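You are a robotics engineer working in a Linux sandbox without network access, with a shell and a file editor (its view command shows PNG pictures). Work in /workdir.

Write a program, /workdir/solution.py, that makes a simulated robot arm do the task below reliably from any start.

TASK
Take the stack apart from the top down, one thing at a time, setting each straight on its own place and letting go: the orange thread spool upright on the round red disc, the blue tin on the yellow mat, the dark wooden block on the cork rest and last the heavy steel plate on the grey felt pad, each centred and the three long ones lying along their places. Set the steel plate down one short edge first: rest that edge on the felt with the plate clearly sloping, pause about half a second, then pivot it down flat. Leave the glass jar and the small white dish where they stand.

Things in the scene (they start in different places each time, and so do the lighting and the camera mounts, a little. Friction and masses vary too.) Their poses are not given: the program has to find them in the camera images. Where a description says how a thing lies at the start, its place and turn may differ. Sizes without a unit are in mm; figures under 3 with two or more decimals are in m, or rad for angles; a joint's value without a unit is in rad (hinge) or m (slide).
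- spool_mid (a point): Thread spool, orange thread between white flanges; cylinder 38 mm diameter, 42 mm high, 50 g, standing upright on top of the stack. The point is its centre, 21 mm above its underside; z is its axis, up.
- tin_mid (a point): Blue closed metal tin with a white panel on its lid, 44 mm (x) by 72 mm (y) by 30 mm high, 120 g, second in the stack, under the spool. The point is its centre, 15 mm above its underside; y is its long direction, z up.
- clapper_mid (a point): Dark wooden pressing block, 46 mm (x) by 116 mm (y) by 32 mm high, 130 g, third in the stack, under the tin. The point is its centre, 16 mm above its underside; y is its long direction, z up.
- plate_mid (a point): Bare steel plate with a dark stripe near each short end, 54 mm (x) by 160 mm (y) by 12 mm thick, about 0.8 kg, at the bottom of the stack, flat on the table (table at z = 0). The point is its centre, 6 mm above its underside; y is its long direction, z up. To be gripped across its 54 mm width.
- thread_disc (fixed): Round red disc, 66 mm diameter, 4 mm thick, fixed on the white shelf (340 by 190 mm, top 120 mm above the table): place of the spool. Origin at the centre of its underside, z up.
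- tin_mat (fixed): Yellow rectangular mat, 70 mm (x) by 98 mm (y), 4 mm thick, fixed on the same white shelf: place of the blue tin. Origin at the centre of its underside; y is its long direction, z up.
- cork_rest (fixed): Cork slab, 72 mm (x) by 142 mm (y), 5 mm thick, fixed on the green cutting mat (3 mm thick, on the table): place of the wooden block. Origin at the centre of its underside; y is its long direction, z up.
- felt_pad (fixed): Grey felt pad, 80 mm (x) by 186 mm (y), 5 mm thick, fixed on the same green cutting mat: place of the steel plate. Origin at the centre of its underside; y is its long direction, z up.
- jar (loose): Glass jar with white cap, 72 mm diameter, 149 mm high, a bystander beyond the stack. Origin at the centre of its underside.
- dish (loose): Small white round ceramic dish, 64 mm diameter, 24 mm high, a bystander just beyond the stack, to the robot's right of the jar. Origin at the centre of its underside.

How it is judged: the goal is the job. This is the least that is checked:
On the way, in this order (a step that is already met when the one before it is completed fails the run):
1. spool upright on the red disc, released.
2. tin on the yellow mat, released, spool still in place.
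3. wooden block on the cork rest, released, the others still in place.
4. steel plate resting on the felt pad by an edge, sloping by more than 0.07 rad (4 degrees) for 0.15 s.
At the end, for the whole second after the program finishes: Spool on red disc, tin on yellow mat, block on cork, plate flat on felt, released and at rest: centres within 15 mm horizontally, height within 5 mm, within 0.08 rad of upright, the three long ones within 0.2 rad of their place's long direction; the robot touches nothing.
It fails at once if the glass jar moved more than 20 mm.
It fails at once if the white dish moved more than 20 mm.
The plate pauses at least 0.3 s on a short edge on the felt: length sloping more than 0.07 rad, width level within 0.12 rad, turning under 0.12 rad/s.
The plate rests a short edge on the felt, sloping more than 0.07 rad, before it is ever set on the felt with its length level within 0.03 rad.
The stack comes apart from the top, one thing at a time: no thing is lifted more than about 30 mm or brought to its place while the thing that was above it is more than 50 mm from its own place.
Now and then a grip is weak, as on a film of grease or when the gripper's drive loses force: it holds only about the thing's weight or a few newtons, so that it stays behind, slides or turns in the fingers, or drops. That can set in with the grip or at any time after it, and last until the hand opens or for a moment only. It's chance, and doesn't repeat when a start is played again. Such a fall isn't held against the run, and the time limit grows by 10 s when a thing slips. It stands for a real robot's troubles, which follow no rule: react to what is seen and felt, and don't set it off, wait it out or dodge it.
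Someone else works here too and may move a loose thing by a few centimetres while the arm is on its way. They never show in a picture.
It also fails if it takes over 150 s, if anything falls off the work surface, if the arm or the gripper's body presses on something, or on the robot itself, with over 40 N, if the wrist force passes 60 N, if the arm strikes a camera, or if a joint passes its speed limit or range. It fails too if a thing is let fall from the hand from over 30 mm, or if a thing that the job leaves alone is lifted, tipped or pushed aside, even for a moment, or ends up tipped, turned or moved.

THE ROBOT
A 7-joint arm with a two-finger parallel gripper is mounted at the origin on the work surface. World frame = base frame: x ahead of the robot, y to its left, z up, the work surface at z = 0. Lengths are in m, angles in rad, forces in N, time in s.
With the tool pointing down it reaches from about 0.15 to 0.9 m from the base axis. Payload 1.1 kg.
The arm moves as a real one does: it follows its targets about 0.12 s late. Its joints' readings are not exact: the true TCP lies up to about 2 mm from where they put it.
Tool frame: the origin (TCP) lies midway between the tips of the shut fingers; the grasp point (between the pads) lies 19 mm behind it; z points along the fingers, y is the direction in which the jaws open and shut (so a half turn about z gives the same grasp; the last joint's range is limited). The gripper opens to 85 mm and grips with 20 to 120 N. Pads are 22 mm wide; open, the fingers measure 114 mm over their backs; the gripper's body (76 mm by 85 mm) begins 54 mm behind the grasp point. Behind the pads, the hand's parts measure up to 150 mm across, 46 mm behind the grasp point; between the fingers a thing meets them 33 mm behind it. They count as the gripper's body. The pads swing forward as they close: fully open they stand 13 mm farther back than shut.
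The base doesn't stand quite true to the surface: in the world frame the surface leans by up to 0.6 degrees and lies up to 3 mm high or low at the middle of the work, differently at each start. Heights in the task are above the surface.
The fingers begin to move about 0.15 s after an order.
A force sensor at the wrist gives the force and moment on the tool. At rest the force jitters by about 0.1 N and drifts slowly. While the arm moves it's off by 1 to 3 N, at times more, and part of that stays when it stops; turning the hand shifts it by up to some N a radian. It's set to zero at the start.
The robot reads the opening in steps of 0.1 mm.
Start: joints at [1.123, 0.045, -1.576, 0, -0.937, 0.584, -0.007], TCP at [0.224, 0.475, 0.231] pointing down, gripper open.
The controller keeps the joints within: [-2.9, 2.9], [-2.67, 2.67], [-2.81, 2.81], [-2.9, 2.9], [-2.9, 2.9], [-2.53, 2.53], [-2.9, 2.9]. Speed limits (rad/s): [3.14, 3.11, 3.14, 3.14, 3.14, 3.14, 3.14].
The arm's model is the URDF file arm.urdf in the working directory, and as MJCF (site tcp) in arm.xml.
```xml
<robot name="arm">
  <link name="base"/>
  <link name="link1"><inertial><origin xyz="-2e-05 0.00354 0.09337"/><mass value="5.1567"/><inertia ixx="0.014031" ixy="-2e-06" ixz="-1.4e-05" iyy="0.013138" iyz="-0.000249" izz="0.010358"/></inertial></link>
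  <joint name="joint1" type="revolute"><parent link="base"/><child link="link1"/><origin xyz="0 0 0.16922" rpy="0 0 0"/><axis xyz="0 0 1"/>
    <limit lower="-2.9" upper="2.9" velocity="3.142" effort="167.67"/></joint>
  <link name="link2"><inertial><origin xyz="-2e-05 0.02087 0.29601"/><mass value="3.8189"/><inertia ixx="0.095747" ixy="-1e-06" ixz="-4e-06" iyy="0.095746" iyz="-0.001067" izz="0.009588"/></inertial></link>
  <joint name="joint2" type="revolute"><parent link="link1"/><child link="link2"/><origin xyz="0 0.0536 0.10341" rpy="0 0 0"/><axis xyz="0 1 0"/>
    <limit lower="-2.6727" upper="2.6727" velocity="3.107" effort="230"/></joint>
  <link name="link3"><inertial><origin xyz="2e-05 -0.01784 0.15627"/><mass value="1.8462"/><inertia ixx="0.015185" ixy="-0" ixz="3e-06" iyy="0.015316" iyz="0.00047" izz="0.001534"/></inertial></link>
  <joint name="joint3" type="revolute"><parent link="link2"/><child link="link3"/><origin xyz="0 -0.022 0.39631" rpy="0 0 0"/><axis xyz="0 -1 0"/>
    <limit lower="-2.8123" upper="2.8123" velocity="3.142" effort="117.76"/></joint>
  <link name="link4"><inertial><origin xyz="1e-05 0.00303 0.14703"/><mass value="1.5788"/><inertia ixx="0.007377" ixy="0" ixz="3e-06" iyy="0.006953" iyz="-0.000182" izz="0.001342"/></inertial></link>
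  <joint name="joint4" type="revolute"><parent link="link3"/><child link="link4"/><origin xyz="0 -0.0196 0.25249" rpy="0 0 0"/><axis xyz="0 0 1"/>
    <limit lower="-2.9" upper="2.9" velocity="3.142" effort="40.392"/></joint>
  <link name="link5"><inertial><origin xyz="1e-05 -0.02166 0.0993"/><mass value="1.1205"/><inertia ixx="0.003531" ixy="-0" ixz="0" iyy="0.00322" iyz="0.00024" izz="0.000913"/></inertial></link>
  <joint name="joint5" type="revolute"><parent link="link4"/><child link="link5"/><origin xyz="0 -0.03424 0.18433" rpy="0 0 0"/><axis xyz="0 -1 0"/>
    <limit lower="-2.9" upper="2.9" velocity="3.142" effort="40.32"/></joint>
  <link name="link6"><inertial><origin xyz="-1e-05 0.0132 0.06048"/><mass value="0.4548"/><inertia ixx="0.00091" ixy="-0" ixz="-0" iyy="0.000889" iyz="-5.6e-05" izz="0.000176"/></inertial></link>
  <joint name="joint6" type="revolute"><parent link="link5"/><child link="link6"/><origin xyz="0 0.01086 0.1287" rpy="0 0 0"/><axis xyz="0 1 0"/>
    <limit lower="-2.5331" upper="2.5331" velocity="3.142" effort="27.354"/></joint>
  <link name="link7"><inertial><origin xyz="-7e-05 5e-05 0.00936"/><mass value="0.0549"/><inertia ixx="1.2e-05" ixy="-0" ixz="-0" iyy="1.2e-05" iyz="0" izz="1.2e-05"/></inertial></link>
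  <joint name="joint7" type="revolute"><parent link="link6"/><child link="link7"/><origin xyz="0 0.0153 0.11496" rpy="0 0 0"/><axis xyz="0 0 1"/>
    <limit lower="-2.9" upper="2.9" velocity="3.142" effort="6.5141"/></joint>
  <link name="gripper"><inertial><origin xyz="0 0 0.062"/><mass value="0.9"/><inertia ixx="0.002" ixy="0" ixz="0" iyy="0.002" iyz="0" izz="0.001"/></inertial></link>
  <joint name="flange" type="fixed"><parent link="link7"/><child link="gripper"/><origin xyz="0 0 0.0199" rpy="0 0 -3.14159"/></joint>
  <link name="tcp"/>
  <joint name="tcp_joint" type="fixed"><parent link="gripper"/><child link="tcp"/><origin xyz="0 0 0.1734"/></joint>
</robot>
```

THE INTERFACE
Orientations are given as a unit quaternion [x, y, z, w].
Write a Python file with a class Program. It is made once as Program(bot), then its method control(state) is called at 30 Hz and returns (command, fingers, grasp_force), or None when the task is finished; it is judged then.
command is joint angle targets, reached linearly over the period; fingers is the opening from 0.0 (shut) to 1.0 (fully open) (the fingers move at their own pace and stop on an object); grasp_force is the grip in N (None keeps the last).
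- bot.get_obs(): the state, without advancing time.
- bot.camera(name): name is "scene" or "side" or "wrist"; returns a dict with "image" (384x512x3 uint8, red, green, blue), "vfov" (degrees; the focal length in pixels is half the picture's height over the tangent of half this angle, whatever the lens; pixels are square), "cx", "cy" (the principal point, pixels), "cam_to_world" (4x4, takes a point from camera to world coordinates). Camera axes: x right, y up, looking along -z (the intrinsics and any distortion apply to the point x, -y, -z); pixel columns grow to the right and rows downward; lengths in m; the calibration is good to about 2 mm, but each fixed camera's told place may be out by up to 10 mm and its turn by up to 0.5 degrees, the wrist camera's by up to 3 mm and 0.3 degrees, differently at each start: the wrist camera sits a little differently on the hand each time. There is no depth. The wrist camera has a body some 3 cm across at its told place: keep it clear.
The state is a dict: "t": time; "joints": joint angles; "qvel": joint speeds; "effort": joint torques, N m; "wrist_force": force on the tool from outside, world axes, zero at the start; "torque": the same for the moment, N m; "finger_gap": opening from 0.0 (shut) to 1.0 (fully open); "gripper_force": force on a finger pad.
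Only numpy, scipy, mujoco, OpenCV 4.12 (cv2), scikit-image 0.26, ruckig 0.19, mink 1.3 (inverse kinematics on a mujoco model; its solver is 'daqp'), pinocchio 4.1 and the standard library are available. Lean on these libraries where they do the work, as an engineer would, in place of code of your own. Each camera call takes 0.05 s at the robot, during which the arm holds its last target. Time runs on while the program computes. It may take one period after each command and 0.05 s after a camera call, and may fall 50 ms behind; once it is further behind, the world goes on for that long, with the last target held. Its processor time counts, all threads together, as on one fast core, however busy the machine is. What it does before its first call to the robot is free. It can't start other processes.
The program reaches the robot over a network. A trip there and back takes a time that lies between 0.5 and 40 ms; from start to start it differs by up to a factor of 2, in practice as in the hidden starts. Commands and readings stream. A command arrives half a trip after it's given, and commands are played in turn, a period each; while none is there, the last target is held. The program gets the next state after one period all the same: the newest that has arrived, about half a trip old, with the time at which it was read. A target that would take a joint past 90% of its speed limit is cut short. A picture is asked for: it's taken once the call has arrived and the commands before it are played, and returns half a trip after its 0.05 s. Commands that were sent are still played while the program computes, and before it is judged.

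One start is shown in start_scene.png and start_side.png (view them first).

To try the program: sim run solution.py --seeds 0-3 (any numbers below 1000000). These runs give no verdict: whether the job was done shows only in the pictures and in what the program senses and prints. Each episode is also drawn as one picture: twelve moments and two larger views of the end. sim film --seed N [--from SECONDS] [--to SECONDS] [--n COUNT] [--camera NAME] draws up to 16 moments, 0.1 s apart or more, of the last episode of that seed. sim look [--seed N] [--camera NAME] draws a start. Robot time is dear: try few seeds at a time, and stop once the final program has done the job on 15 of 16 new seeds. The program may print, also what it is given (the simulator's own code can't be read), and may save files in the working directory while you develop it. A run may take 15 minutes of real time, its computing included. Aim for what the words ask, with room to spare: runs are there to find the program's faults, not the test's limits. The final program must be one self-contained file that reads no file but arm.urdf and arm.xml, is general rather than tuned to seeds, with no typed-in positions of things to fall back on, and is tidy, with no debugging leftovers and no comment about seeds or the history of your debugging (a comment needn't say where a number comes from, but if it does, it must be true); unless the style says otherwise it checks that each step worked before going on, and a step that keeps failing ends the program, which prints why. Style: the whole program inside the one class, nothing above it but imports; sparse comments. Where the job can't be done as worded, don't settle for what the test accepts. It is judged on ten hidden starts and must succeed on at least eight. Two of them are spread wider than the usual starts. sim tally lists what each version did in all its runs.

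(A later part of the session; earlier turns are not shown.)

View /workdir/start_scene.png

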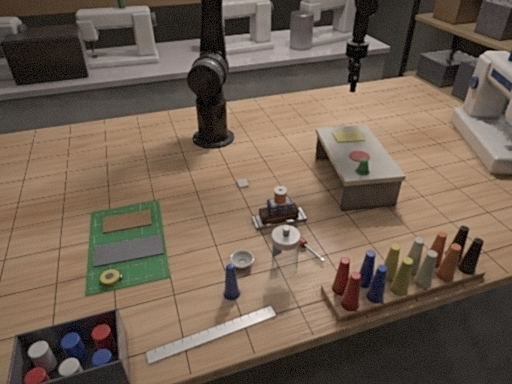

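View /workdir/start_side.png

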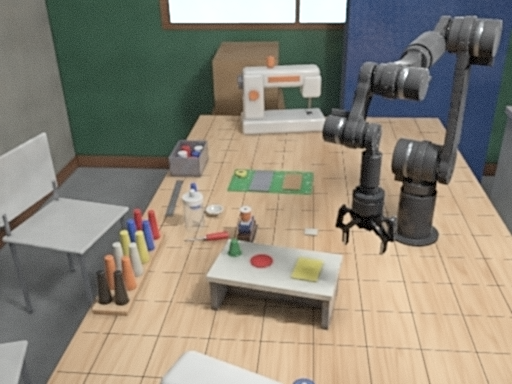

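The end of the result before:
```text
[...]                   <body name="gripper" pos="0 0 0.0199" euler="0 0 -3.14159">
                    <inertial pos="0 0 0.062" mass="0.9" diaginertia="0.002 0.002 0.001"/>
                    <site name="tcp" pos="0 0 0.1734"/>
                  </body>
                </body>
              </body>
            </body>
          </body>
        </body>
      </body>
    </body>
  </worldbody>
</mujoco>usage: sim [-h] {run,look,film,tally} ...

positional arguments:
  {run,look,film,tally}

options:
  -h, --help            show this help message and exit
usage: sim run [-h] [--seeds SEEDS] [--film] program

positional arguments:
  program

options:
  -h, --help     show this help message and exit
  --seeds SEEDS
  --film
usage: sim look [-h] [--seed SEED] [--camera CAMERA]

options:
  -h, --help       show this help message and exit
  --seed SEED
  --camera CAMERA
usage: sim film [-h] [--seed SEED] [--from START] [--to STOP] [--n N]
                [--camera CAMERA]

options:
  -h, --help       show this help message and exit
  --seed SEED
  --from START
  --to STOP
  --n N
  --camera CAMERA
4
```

```bash
cd /workdir; for s in 0 1 2 3 4 5 6 7; do sim look --seed $s; done; sim look --seed 0 --camera wrist; ls pics; python -c "import matplotlib; print(1)"; python --version
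```

```text
picture: /workdir/pics/look_1.png
picture: /workdir/pics/look_2.png
picture: /workdir/pics/look_3.png
picture: /workdir/pics/look_4.png
picture: /workdir/pics/look_5.png
picture: /workdir/pics/look_6.png
picture: /workdir/pics/look_7.png
picture: /workdir/pics/look_8.png
picture: /workdir/pics/look_9.png
look_1.png
look_2.png
look_3.png
look_4.png
look_5.png
look_6.png
look_7.png
look_8.png
look_9.png
Python 3.13.15
Traceback (most recent call last):
  File "<string>", line 1, in <module>
    import matplotlib; print(1)
    ^^^^^^^^^^^^^^^^^
ModuleNotFoundError: No module named 'matplotlib'
```

```bash
cd /workdir; python -c "
import cv2,numpy as np
ims=[cv2.imread(f'pics/look_{i}.png') for i in range(1,10)]
print([i.shape for i in ims])
cv2.imwrite('m.png',np.vstack([np.hstack(ims[i:i+2]) for i in range(0,8,2)]))"
```

View /workdir/m.png

View /workdir/pics/look_9.png

```text
[(384, 512, 3), (384, 512, 3), (384, 512, 3), (384, 512, 3), (384, 512, 3), (384, 512, 3), (384, 512, 3), (384, 512, 3), (384, 512, 3)]
```

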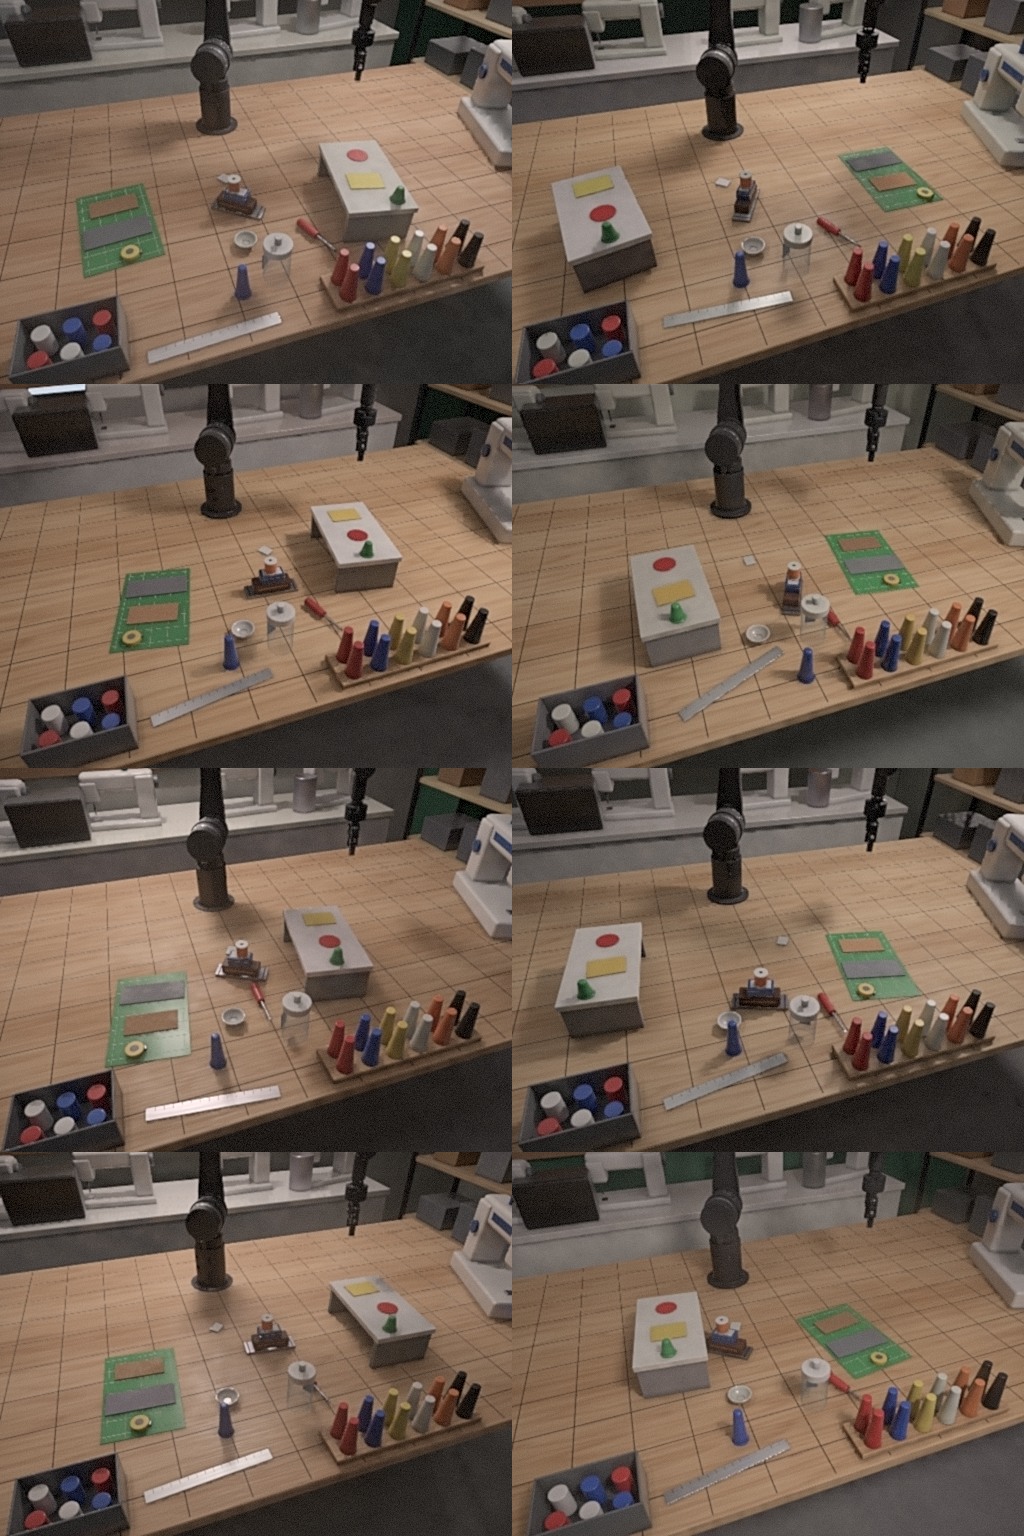

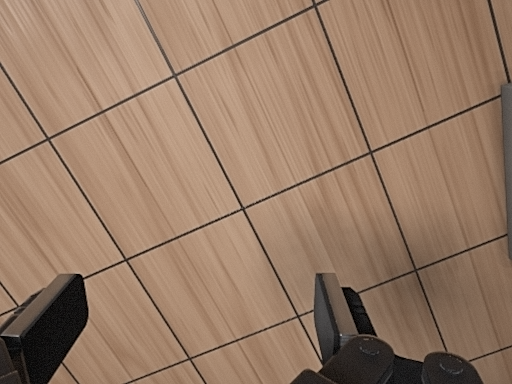

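```bash
cd /workdir; mkdir -p d; cat > probe0.py <<'E'
import numpy as np, pickle, mujoco
class Program:
    def __init__(s,bot):
        s.bot=bot
        o=bot.get_obs(); print(o)
        m=mujoco.MjModel.from_xml_path('arm.xml'); d=mujoco.MjData(m); d.qpos[:]=o['joints']; mujoco.mj_kinematics(m,d)
        T=np.eye(4);T[:3,:3]=d.site_xmat[0].reshape(3,3);T[:3,3]=d.site_xpos[0]
        np.set_printoptions(precision=4,suppress=True)
        print(T)
        for n in ('scene','side','wrist'):
            c=bot.camera(n); print(n,{k:v for k,v in c.items() if k!='image'})
        print(np.linalg.inv(T)@c['cam_to_world'])
    def control(s,st): return None
E
sim run probe0.py --seeds 0-1
```

```text
seed 0: ran (1.46 s)
  peaks (forces smoothed over 0.04 s; joint_speed as a share of its limit): {'wrist_N': 0.06, 'joint_speed': 0.0}
  printed:
    {'t': 0.0, 'joints': array([ 1.12249901e+00,  4.52045403e-02, -1.57651597e+00,  7.78409891e-05,
           -9.36932415e-01,  5.84391575e-01, -7.49586316e-03]), 'qvel': array([-0.00127153, -0.00055184, -0.00095326, -0.00014364,  0.00082505,
            0.002278  ,  0.00028413]), 'effort': array([-7.83664193e-02, -2.30559938e+01,  2.68028099e+01, -6.92667501e-01,
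            1.49170838e+00,  2.06984064e-02,  2.78696139e-02]), 'wrist_force': array([0., 0., 0.]), 'torque': array([-0.00341517, -0.00220906, -0.00513696]), 'gripper_force': 0.0, 'finger_gap': 0.9996955503512881}
    [[ 0.4267  0.9044 -0.0007  0.2238]
     [ 0.9044 -0.4267 -0.0013  0.4744]
     [-0.0015 -0.0001 -1.      0.2306]
     [ 0.      0.      0.      1.    ]]
    scene {'vfov': 51.61392531763885, 'cx': 258.3287875254197, 'cy': 188.68418106699644, 'cam_to_world': array([[ 0.3071, -0.5911,  0.7459,  1.4131],
           [ 0.9516,  0.181 , -0.2484, -0.2829],
           [ 0.0118,  0.786 ,  0.6181,  0.8168],
           [ 0.    ,  0.    ,  0.    ,  1.    ]])}
    side {'vfov': 40.02775375430648, 'cx': 257.590217543947, 'cy': 197.54964827511296, 'cam_to_world': array([[-0.9897,  0.0857, -0.1147,  0.3528],
           [-0.1419, -0.477 ,  0.8674,  1.5567],
           [ 0.0196,  0.8747,  0.4843,  0.9612],
           [ 0.    ,  0.    ,  0.    ,  1.    ]])}
    wrist {'vfov': 52.07905097772136, 'cx': 259.1490359790621, 'cy': 193.16226388632768, 'cam_to_world': array([[ 0.9044,  0.4049,  0.1345,  0.2797],
           [-0.4266,  0.8586,  0.2844,  0.5382],
           [-0.0003, -0.3145,  0.9492,  0.3732],
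           [ 0.    ,  0.    ,  0.    ,  1.    ]])}
    [[ 0.      0.9497  0.3132  0.0813]
     [ 1.     -0.0001  0.0002  0.0233]
     [ 0.0002  0.3132 -0.9497 -0.1427]
     [ 0.      0.      0.      1.    ]]
seed 1: ran (1.46 s)
  peaks (forces smoothed over 0.04 s; joint_speed as a share of its limit): {'wrist_N': 0.03, 'joint_speed': 0.0}
  printed:
    {'t': 0.0, 'joints': array([ 1.12250466e+00,  4.52014749e-02, -1.57654012e+00,  7.74334475e-05,
           -9.36934578e-01,  5.84401138e-01, -7.50097883e-03]), 'qvel': array([-1.36237297e-03, -1.00873735e-05,  1.71336426e-03,  1.18683309e-03,
            9.34150500e-04,  1.48394875e-03, -3.86646293e-05]), 'effort': array([-2.06886482e-01, -2.27661337e+01,  2.14197638e+01, -6.76983675e-01,
            1.55831867e+00,  1.43356913e-02,  2.73870019e-02]), 'wrist_force': array([0., 0., 0.]), 'torque': array([ 0.00506921, -0.01159811,  0.00343142]), 'gripper_force': 0.0, 'finger_gap': 0.9996955503512881}
    [[ 0.4267  0.9044 -0.0007  0.2238]
     [ 0.9044 -0.4267 -0.0013  0.4744]
     [-0.0015 -0.0001 -1.      0.2306]
     [ 0.      0.      0.      1.    ]]
    scene {'vfov': 51.61392531763885, 'cx': 258.3287875254197, 'cy': 188.68418106699644, 'cam_to_world': array([[ 0.3313, -0.5621,  0.7578,  1.4239],
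           [ 0.9435,  0.1917, -0.2703, -0.2982],
           [ 0.0067,  0.8045,  0.5939,  0.7665],
           [ 0.    ,  0.    ,  0.    ,  1.    ]])}
    side {'vfov': 40.02775375430648, 'cx': 257.590217543947, 'cy': 197.54964827511296, 'cam_to_world': array([[-0.993 ,  0.0482, -0.1074,  0.3603],
           [-0.1174, -0.4792,  0.8698,  1.5765],
           [-0.0096,  0.8764,  0.4815,  0.9654],
           [ 0.    ,  0.    ,  0.    ,  1.    ]])}
    wrist {'vfov': 52.07905097772136, 'cx': 259.1490359790621, 'cy': 193.16226388632768, 'cam_to_world': array([[ 0.9044,  0.4049,  0.1345,  0.2796],
           [-0.4266,  0.8586,  0.2844,  0.5382],
           [-0.0003, -0.3146,  0.9492,  0.3732],
           [ 0.    ,  0.    ,  0.    ,  1.    ]])}
    [[ 0.      0.9497  0.3132  0.0813]
     [ 1.     -0.0001  0.0002  0.0233]
     [ 0.0002  0.3132 -0.9497 -0.1427]
     [ 0.      0.      0.      1.    ]]
2 run
```

```bash
cd /workdir; cat > probe1.py <<'E'
import numpy as np, pickle, mujoco, mink, time, glob, cv2
from scipy.spatial.transform import Rotation as Rot
class Program:
    def __init__(s,bot):
        s.m=mujoco.MjModel.from_xml_path('arm.xml'); s.cfg=mink.Configuration(s.m)
        s.bot=bot; s.st=bot.get_obs(); s.q=s.st['joints'].copy(); s.q0=s.q.copy()
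        s.task=mink.FrameTask('tcp','site',1.,.5); s.post=mink.PostureTask(s.m,1e-3); s.post.set_target(s.q0)
        s.g=s.main(); s.rec=[]; s.log=[]
    def ik(s,p,R):
        s.cfg.update(s.q); s.task.set_target(mink.SE3.from_rotation_and_translation(mink.SO3.from_matrix(R),np.array(p)))
        for i in range(30):
            s.cfg.integrate_inplace(mink.solve_ik(s.cfg,[s.task,s.post],1.,'daqp',1e-3),1.)
        return s.cfg.q.copy()
    def go(s,p,yaw,T=1.6):
        R=Rot.from_euler('z',yaw).as_matrix()@np.diag([1.,-1,-1]); q1=s.ik(p,R); q0=s.q.copy(); n=int(T*30)
        for i in range(1,n+1):
            u=i/n; s.q=q0+(q1-q0)*u**3*(10-15*u+6*u*u); yield
        for i in range(12): yield
    def snap(s,n):
        c=s.bot.camera(n); c['name']=n; c['q']=s.st['joints']; s.rec.append(c); return c
    def main(s):
        s.snap('scene'); s.snap('side')
        yield from s.go([.224,.475,.36],1.13,1.)
        for a in (.7,0,-.7):
            yield from s.go([.47*np.cos(a),.47*np.sin(a),.38],a); s.snap('wrist'); print(s.q.round(2),s.st['wrist_force'].round(2))
        yield from s.go([.5,0,.25],0); s.snap('wrist')
        pickle.dump((s.rec,s.log),open(f'd/p1_{len(glob.glob("d/p1_*"))}_{np.random.randint(9999)}.pk','wb'))
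    def control(s,st):
        s.st=st; s.log.append((st,s.q.copy()))
        try: next(s.g)
        except StopIteration: return None
        return s.q,1.,None
E
sim run probe1.py --seeds 0-5; ls d; cat > v1.py <<'E'
import pickle,glob,cv2,numpy as np
fs=sorted(glob.glob('d/p1_*'))
for k in (0,3):
    cv2.imwrite(f'm{k}.png',np.vstack([np.hstack([c['image'][...,::-1] for c in pickle.load(open(f,'rb'))[0][2:]]) for f in fs[k:k+3]]))
E
python v1.py
```

View /workdir/m0.png

View /workdir/m3.png

```text
seed 0: ran (11.02 s)
  peaks (forces smoothed over 0.04 s; joint_speed as a share of its limit): {'wrist_N': 0.81, 'joint_speed': 0.26}
  printed:
    [ 0.69 -0.1  -1.41 -0.   -1.07  0.77 -0.01] [ 0.68 -0.18 -0.2 ]
    [-0.01 -0.1  -1.41 -0.   -1.07  0.77 -0.01] [ 1.3  -1.26  0.09]
    [-0.71 -0.1  -1.41 -0.   -1.07  0.77 -0.01] [ 1.49 -2.36 -0.17]
seed 1: ran (11.02 s)
  peaks (forces smoothed over 0.04 s; joint_speed as a share of its limit): {'wrist_N': 0.81, 'joint_speed': 0.26}
  printed:
    [ 0.69 -0.1  -1.41 -0.   -1.07  0.77 -0.01] [-0.51  0.17 -0.03]
    [-0.01 -0.1  -1.41 -0.   -1.07  0.77 -0.01] [-1.09  0.31  0.15]
    [-0.71 -0.1  -1.41 -0.   -1.07  0.77 -0.01] [-1.87  0.69  0.05]
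seed 2: ran (11.02 s)
  peaks (forces smoothed over 0.04 s; joint_speed as a share of its limit): {'wrist_N': 0.8, 'joint_speed': 0.26}
  printed:
    [ 0.69 -0.1  -1.41 -0.   -1.07  0.77 -0.01] [ 0.12 -0.31  0.2 ]
    [-0.01 -0.1  -1.41 -0.   -1.07  0.77 -0.01] [-0.52 -0.31  0.19]
    [-0.71 -0.1  -1.41 -0.   -1.07  0.77 -0.01] [-0.74 -0.04  0.17]
seed 3: ran (11.02 s)
  peaks (forces smoothed over 0.04 s; joint_speed as a share of its limit): {'wrist_N': 0.81, 'joint_speed': 0.26}
  printed:
    [ 0.69 -0.1  -1.41 -0.   -1.07  0.77 -0.01] [-0.   -0.28 -0.26]
    [-0.01 -0.1  -1.41 -0.   -1.07  0.77 -0.01] [ 0.03 -0.12 -0.56]
    [-0.71 -0.1  -1.41 -0.   -1.07  0.77 -0.01] [-0.01 -0.67 -0.4 ]
seed 4: ran (11.06 s)
  peaks (forces smoothed over 0.04 s; joint_speed as a share of its limit): {'wrist_N': 0.81, 'joint_speed': 0.26}
  printed:
    [ 0.69 -0.1  -1.41 -0.   -1.07  0.77 -0.01] [0.12 0.68 0.19]
    [-0.01 -0.1  -1.41 -0.   -1.07  0.77 -0.01] [0.26 0.98 0.05]
    [-0.71 -0.1  -1.41 -0.   -1.07  0.77 -0.01] [ 0.78  1.51 -0.04]
seed 5: ran (11.02 s)
  peaks (forces smoothed over 0.04 s; joint_speed as a share of its limit): {'wrist_N': 0.81, 'joint_speed': 0.26}
  printed:
    [ 0.69 -0.1  -1.41 -0.   -1.07  0.77 -0.01] [ 0.26 -0.09 -0.1 ]
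    [-0.01 -0.1  -1.41 -0.   -1.07  0.77 -0.01] [ 0.98 -0.22  0.2 ]
    [-0.71 -0.1  -1.41 -0.   -1.07  0.77 -0.01] [ 0.98 -0.81 -0.06]
seed 0 drawn, picture: /workdir/pics/film_8_0.png
seed 1 drawn, picture: /workdir/pics/film_8_1.png
seed 2 drawn, picture: /workdir/pics/film_8_2.png
seed 3 drawn, picture: /workdir/pics/film_8_3.png
seed 4 drawn, picture: /workdir/pics/film_8_4.png
seed 5 drawn, picture: /workdir/pics/film_8_5.png
6 run
p1_0_4484.pk
p1_1_8445.pk
p1_2_3076.pk
p1_3_8364.pk
p1_4_6519.pk
p1_5_4368.pk
```

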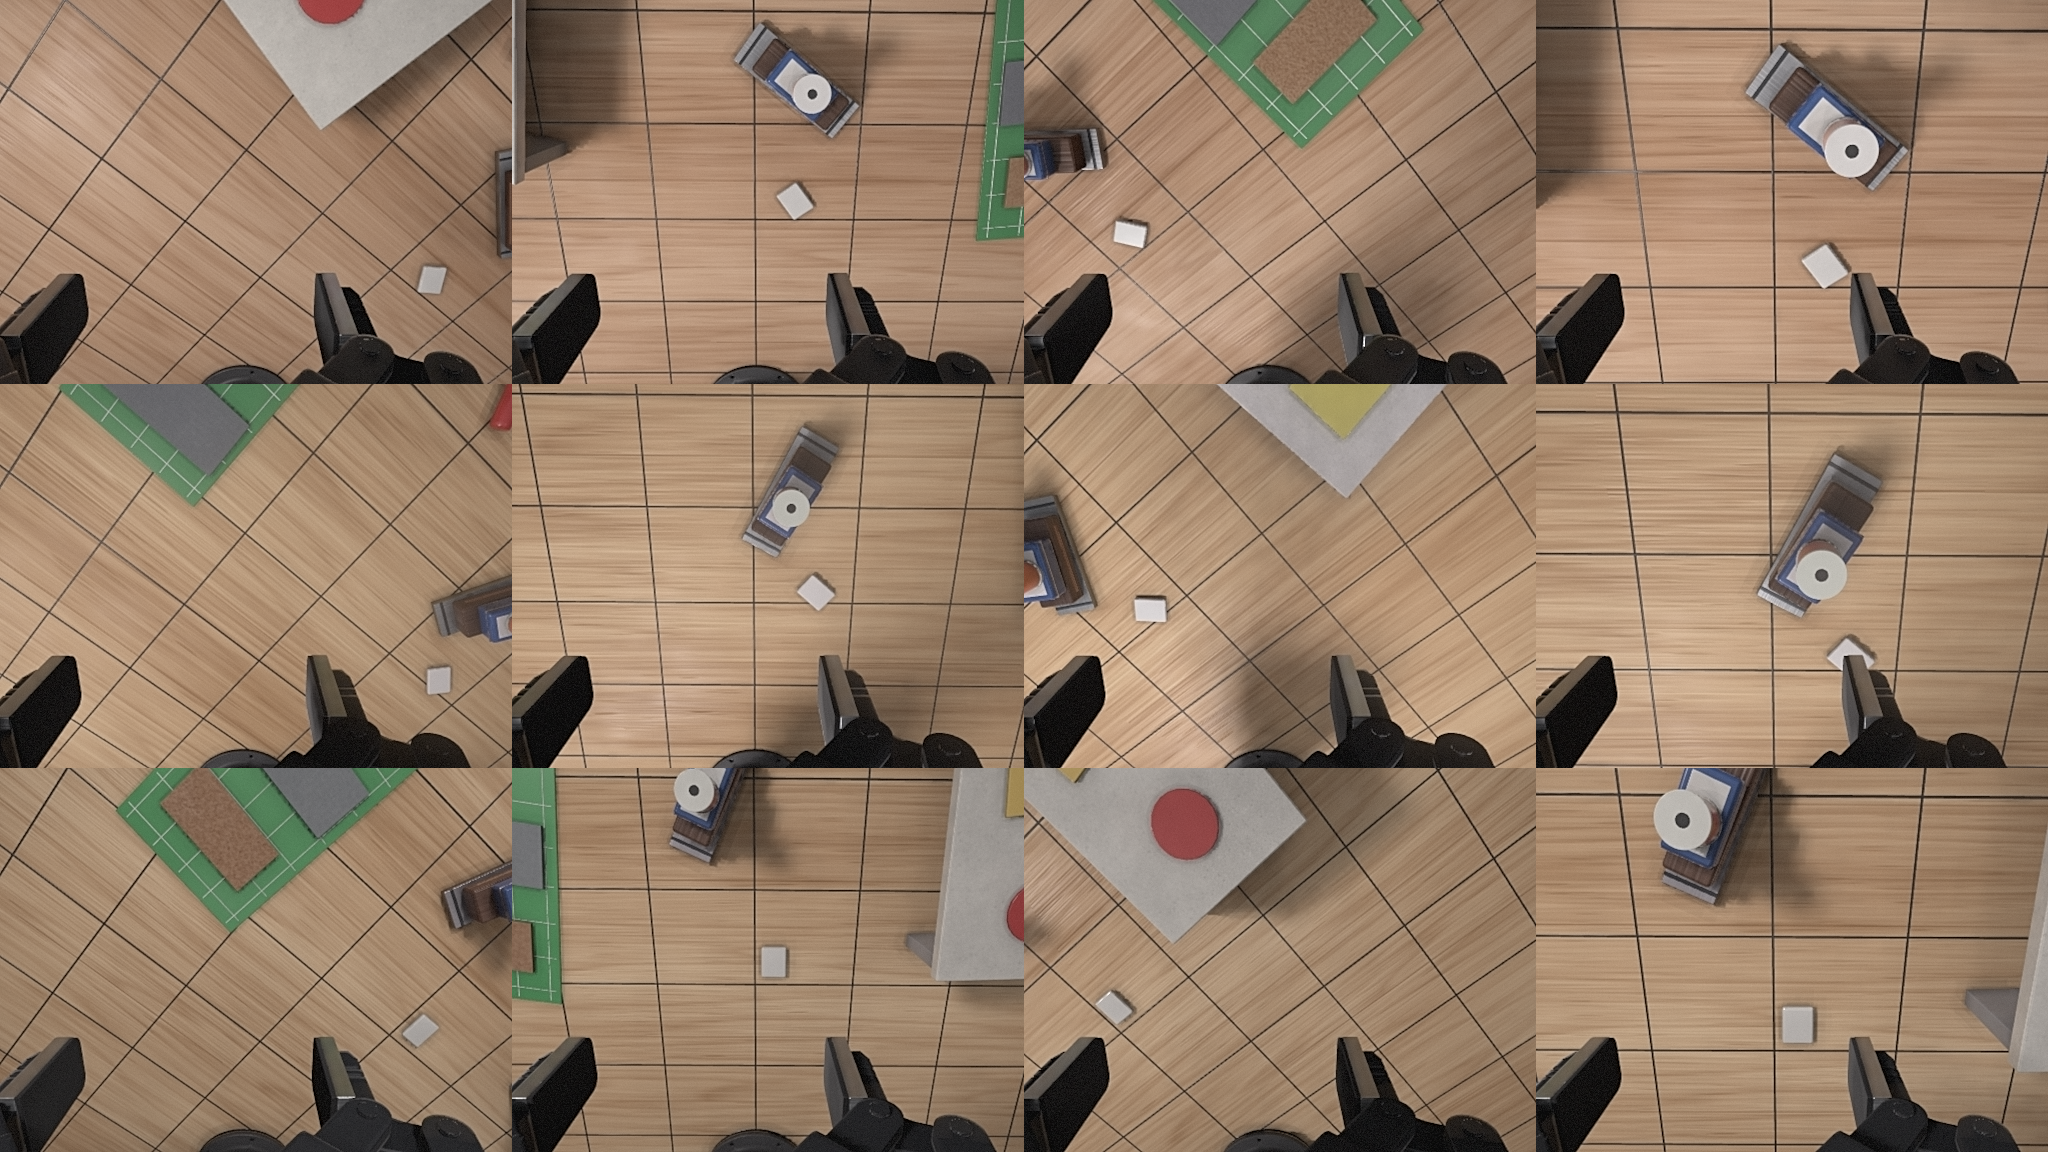

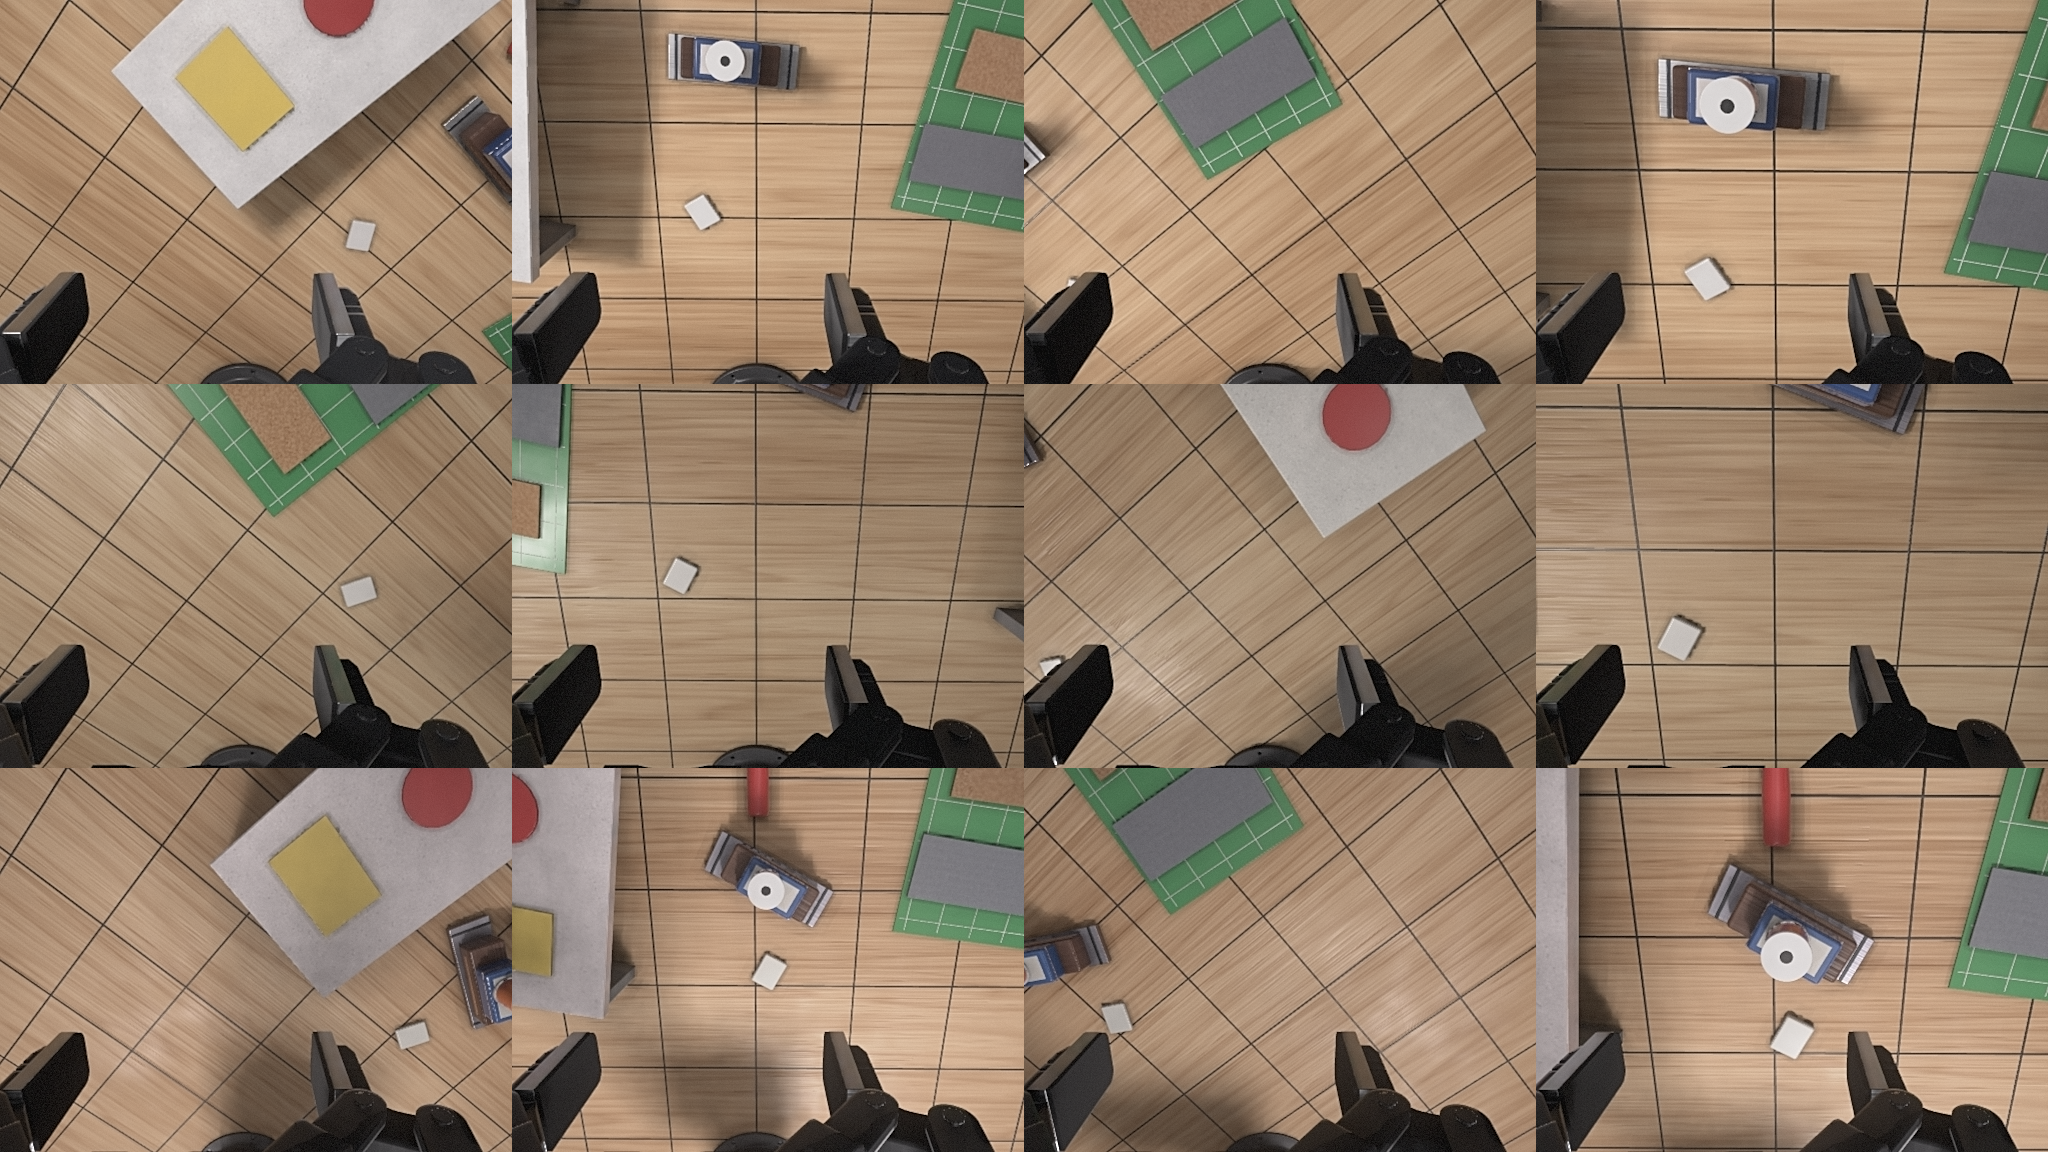

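```bash
cd /workdir; cat > v2.py <<'E'
import pickle,glob,cv2,numpy as np
fs=sorted(glob.glob('d/p1_*'))
def proj(c,P):
    T=c['cam_to_world']; q=(P-T[:3,3])@T[:3,:3]; f=192/np.tan(np.radians(c['vfov'])/2)
    return np.stack([c['cx']+f*q[...,0]/-q[...,2],c['cy']-f*q[...,1]/-q[...,2]],-1)
def top(c,z):
    X,Y=np.meshgrid(np.arange(1.05,0.05,-.0025),np.arange(.7,-.7,-.0025),indexing='ij')
    uv=proj(c,np.stack([X,Y,X*0+z],-1)).astype('f'); im=cv2.remap(c['image'][...,::-1].copy(),uv[...,0],uv[...,1],1)
    im[20::80,::4]=255; im[::4,40::80]=255
    return im
R=[pickle.load(open(f,'rb'))[0] for f in fs]
cv2.imwrite('m0.png',np.vstack([np.hstack([top(r[0],0),top(r[0],.124),top(r[1],0)]) for r in R[:4]]))
cv2.imwrite('m1.png',np.vstack([cv2.resize(R[0][5]['image'][20:220,170:420,::-1],None,fx=4,fy=4,interpolation=2),cv2.resize(R[5][5]['image'][60:260,130:380,::-1],None,fx=4,fy=4,interpolation=2)]))
for r in R:
    c=r[5]; print(c['cam_to_world'][:3,3])
E
python v2.py
```

View /workdir/m0.png

View /workdir/m1.png

```text
[ 0.58122599 -0.02387029  0.39296026]
[ 0.58122549 -0.02387116  0.39296063]
[ 0.58122966 -0.02386832  0.39295416]
[ 0.5812263  -0.02386817  0.39295931]
[ 0.58122665 -0.02386741  0.39295905]
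[ 0.58122564 -0.02387399  0.3929607 ]
```

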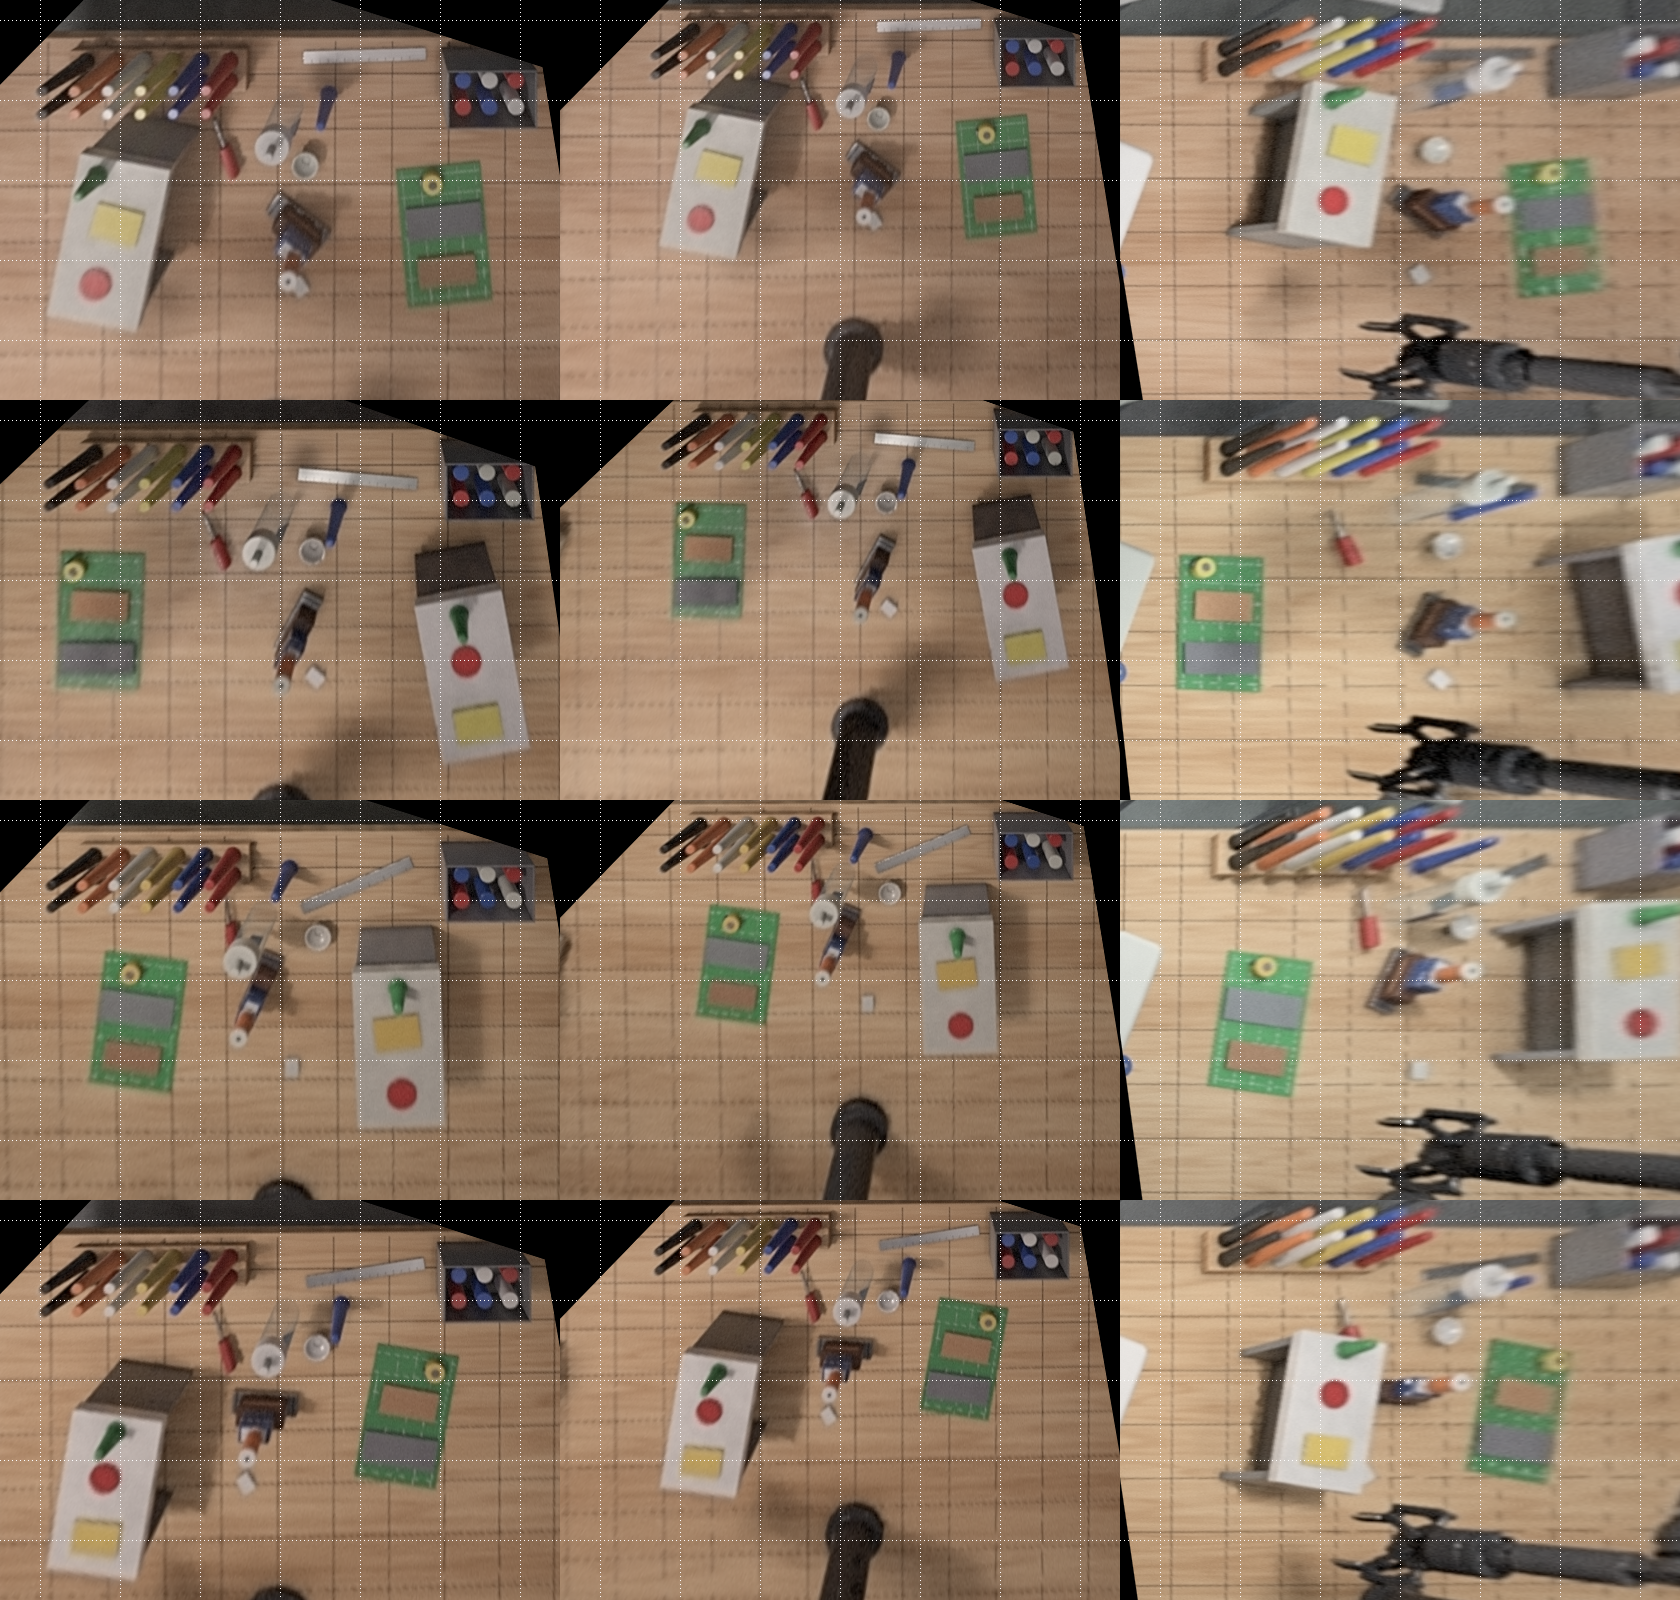

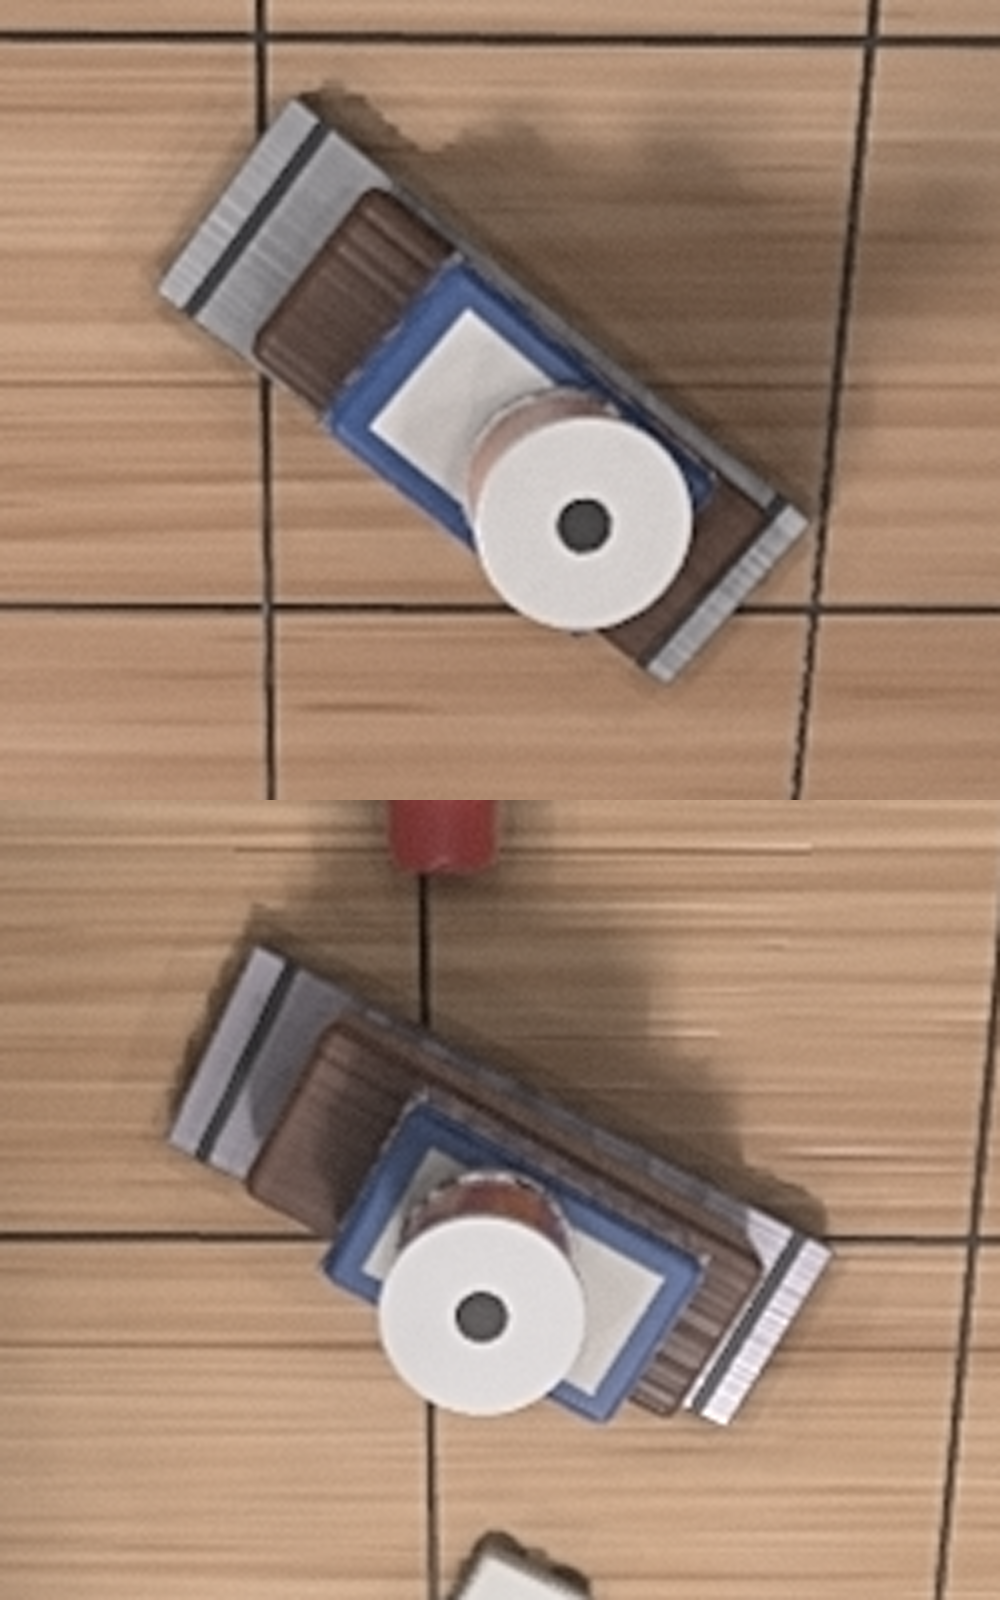

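```bash
cd /workdir; cat > v3.py <<'E'
import pickle,glob,cv2,numpy as np
fs=sorted(glob.glob('d/p1_*'))
R=[pickle.load(open(f,'rb'))[0] for f in fs]
def s(n,*L):
    print(n)
    for k,x,y in L:
        v=2+x//512; im=R[k][v]['image']; x%=512
        p=im[y-1:y+2,x-1:x+2].reshape(-1,3).mean(0); h=cv2.cvtColor((p/255).astype('f')[None,None],cv2.COLOR_RGB2HSV)[0,0]
        print('   ',p.round(),h.round(2), 'med',np.median(im.reshape(-1,3),0))
s('table',(0,1700,220),(1,1700,100),(2,1900,200),(4,1900,100),(3,1900,220),(0,50,110))
s('shadow',(0,570,50),(0,1870,65),(3,600,100),(5,1810,120),(2,1790,100),(5,1570,250))
s('block',(0,1790,95),(0,1880,162),(1,1852,130),(2,1690,105),(3,1790,105),(5,1740,150),(5,1835,205))
s('steel',(0,1770,82),(1,1855,95),(2,1690,122),(3,1810,105),(3,1663,90),(5,1735,125),(5,1860,195))
s('blue',(0,1797,118),(1,1850,155),(3,1765,100),(5,1752,180))
s('white',(0,1865,160),(1,1835,200),(2,1668,60),(3,1712,110),(5,1772,200),(0,1820,120),(5,1820,200))
s('orange',(0,1835,127),(5,1792,160),(3,1757,105),(1,1815,162))
s('cork',(0,1310,40),(2,220,60),(3,1170,15),(4,280,40))
s('felt',(1,190,30),(2,320,20),(3,1240,85),(5,1190,50))
s('green',(0,1300,125),(2,230,145),(3,1290,100),(4,530,80))
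s('red',(0,330,10),(2,1185,55),(4,1355,30),(5,436,30))
s('yellow',(1,1340,20),(3,235,90),(5,325,110),(2,1018,20))
s('shelf',(0,350,60),(2,1170,130),(3,170,70),(5,400,130))
E
python v3.py
```

```text
table
    [185. 147. 120.] [24.68  0.35  0.72] med [173. 139. 114.]
    [194. 162. 132.] [29.07  0.32  0.76] med [176. 146. 118.]
    [163. 135. 109.] [28.95  0.33  0.64] med [163. 135. 108.]
    [144. 116.  91.] [28.73  0.37  0.56] med [158. 132. 107.]
    [194. 163. 134.] [29.5   0.31  0.76] med [179. 148. 117.]
    [195. 165. 143.] [24.56  0.27  0.77] med [165. 133. 110.]
shadow
    [80. 63. 51.] [25.55  0.37  0.31] med [164. 133. 109.]
    [119.  94.  76.] [25.76  0.36  0.46] med [173. 139. 114.]
    [112.  92.  72.] [29.24  0.35  0.44] med [170. 138. 112.]
    [100.  80.  64.] [26.22  0.36  0.39] med [166. 139. 117.]
    [108.  87.  69.] [28.15  0.37  0.42] med [163. 135. 108.]
    [140. 123. 118.] [14.15  0.16  0.55] med [166. 139. 117.]
block
    [89. 72. 65.] [17.5   0.27  0.35] med [173. 139. 114.]
    [86. 68. 60.] [17.47  0.3   0.34] med [173. 139. 114.]
    [66. 56. 52.] [19.69  0.22  0.26] med [176. 146. 118.]
    [95. 75. 68.] [16.32  0.28  0.37] med [163. 135. 108.]
    [54. 42. 37.] [16.44  0.3   0.21] med [179. 148. 117.]
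    [102.  82.  75.] [15.49  0.27  0.4 ] med [166. 139. 117.]
    [134. 116. 112.] [13.2   0.17  0.52] med [166. 139. 117.]
steel
    [150. 148. 151.] [2.808e+02 2.000e-02 5.900e-01] med [173. 139. 114.]
    [68. 64. 63.] [12.77  0.08  0.27] med [176. 146. 118.]
    [137. 130. 134.] [3.3051e+02 5.0000e-02 5.4000e-01] med [163. 135. 108.]
    [79. 77. 78.] [3.2824e+02 2.0000e-02 3.1000e-01] med [179. 148. 117.]
    [207. 203. 206.] [3.2229e+02 2.0000e-02 8.1000e-01] med [179. 148. 117.]
    [91. 86. 91.] [2.986e+02 5.000e-02 3.600e-01] med [166. 139. 117.]
    [167. 149. 145.] [11.7   0.13  0.66] med [166. 139. 117.]
blue
    [ 74.  93. 136.] [221.25   0.46   0.53] med [173. 139. 114.]
    [76. 75. 85.] [2.4587e+02 1.2000e-01 3.3000e-01] med [176. 146. 118.]
    [121. 117. 119.] [3.3176e+02 3.0000e-02 4.7000e-01] med [179. 148. 117.]
    [100. 104. 129.] [2.3153e+02 2.2000e-01 5.1000e-01] med [166. 139. 117.]
white
    [211. 206. 204.] [19.44  0.04  0.83] med [173. 139. 114.]
    [193. 190. 183.] [46.15  0.05  0.76] med [176. 146. 118.]
    [188. 184. 178.] [37.75  0.05  0.74] med [163. 135. 108.]
    [218. 215. 214.] [11.67  0.02  0.86] med [179. 148. 117.]
    [220. 216. 215.] [7.14 0.02 0.86] med [166. 139. 117.]
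    [193. 186. 183.] [18.91  0.05  0.76] med [173. 139. 114.]
    [121. 126. 147.] [2.2875e+02 1.8000e-01 5.8000e-01] med [166. 139. 117.]
orange
    [153. 133. 126.] [15.56  0.18  0.6 ] med [173. 139. 114.]
    [118.  79.  66.] [14.38  0.44  0.46] med [166. 139. 117.]
    [115. 101.  97.] [12.83  0.15  0.45] med [179. 148. 117.]
    [113.  82.  75.] [11.44  0.33  0.44] med [176. 146. 118.]
cork
    [136. 107.  85.] [25.81  0.38  0.53] med [157. 129. 106.]
    [129. 100.  80.] [23.92  0.38  0.51] med [155. 129. 103.]
    [156. 121.  96.] [25.12  0.38  0.61] med [177. 145. 116.]
    [156. 124.  97.] [27.3   0.38  0.61] med [155. 131. 106.]
felt
    [104. 104. 107.] [2.496e+02 3.000e-02 4.200e-01] med [168. 139. 111.]
    [109. 109. 111.] [2.3571e+02 1.0000e-02 4.3000e-01] med [155. 129. 103.]
    [113. 111. 116.] [2.6478e+02 4.0000e-02 4.6000e-01] med [177. 145. 116.]
    [106. 104. 109.] [2.6318e+02 4.0000e-02 4.3000e-01] med [162. 133. 109.]
green
    [ 89. 129.  94.] [127.44   0.31   0.51] med [157. 129. 106.]
    [104. 138. 107.] [125.28   0.25   0.54] med [155. 129. 103.]
    [ 81. 121.  86.] [127.9    0.33   0.47] med [177. 145. 116.]
    [130. 158. 130.] [121.88   0.18   0.62] med [155. 130. 105.]
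red
    [159.  67.  67.] [0.07 0.58 0.62] med [165. 133. 110.]
    [144.  70.  70.] [0.09 0.51 0.57] med [157. 131. 106.]
    [145.  74.  74.] [0.47 0.49 0.57] med [151. 127. 103.]
    [139.  69.  69.] [359.81   0.51   0.54] med [162. 139. 114.]
yellow
    [169. 158.  97.] [50.57  0.43  0.66] med [172. 145. 116.]
    [207. 180. 104.] [44.24  0.5   0.81] med [170. 139. 109.]
    [162. 141.  87.] [43.24  0.46  0.64] med [162. 139. 114.]
    [159. 135.  83.] [41.14  0.48  0.62] med [155. 130. 104.]
shelf
    [179. 174. 168.] [32.67  0.06  0.7 ] med [165. 133. 110.]
    [164. 159. 154.] [28.97  0.06  0.64] med [157. 131. 106.]
    [213. 207. 206.] [10.48  0.03  0.83] med [170. 139. 109.]
    [166. 157. 158.] [3.5556e+02 5.0000e-02 6.5000e-01] med [162. 139. 114.]
```

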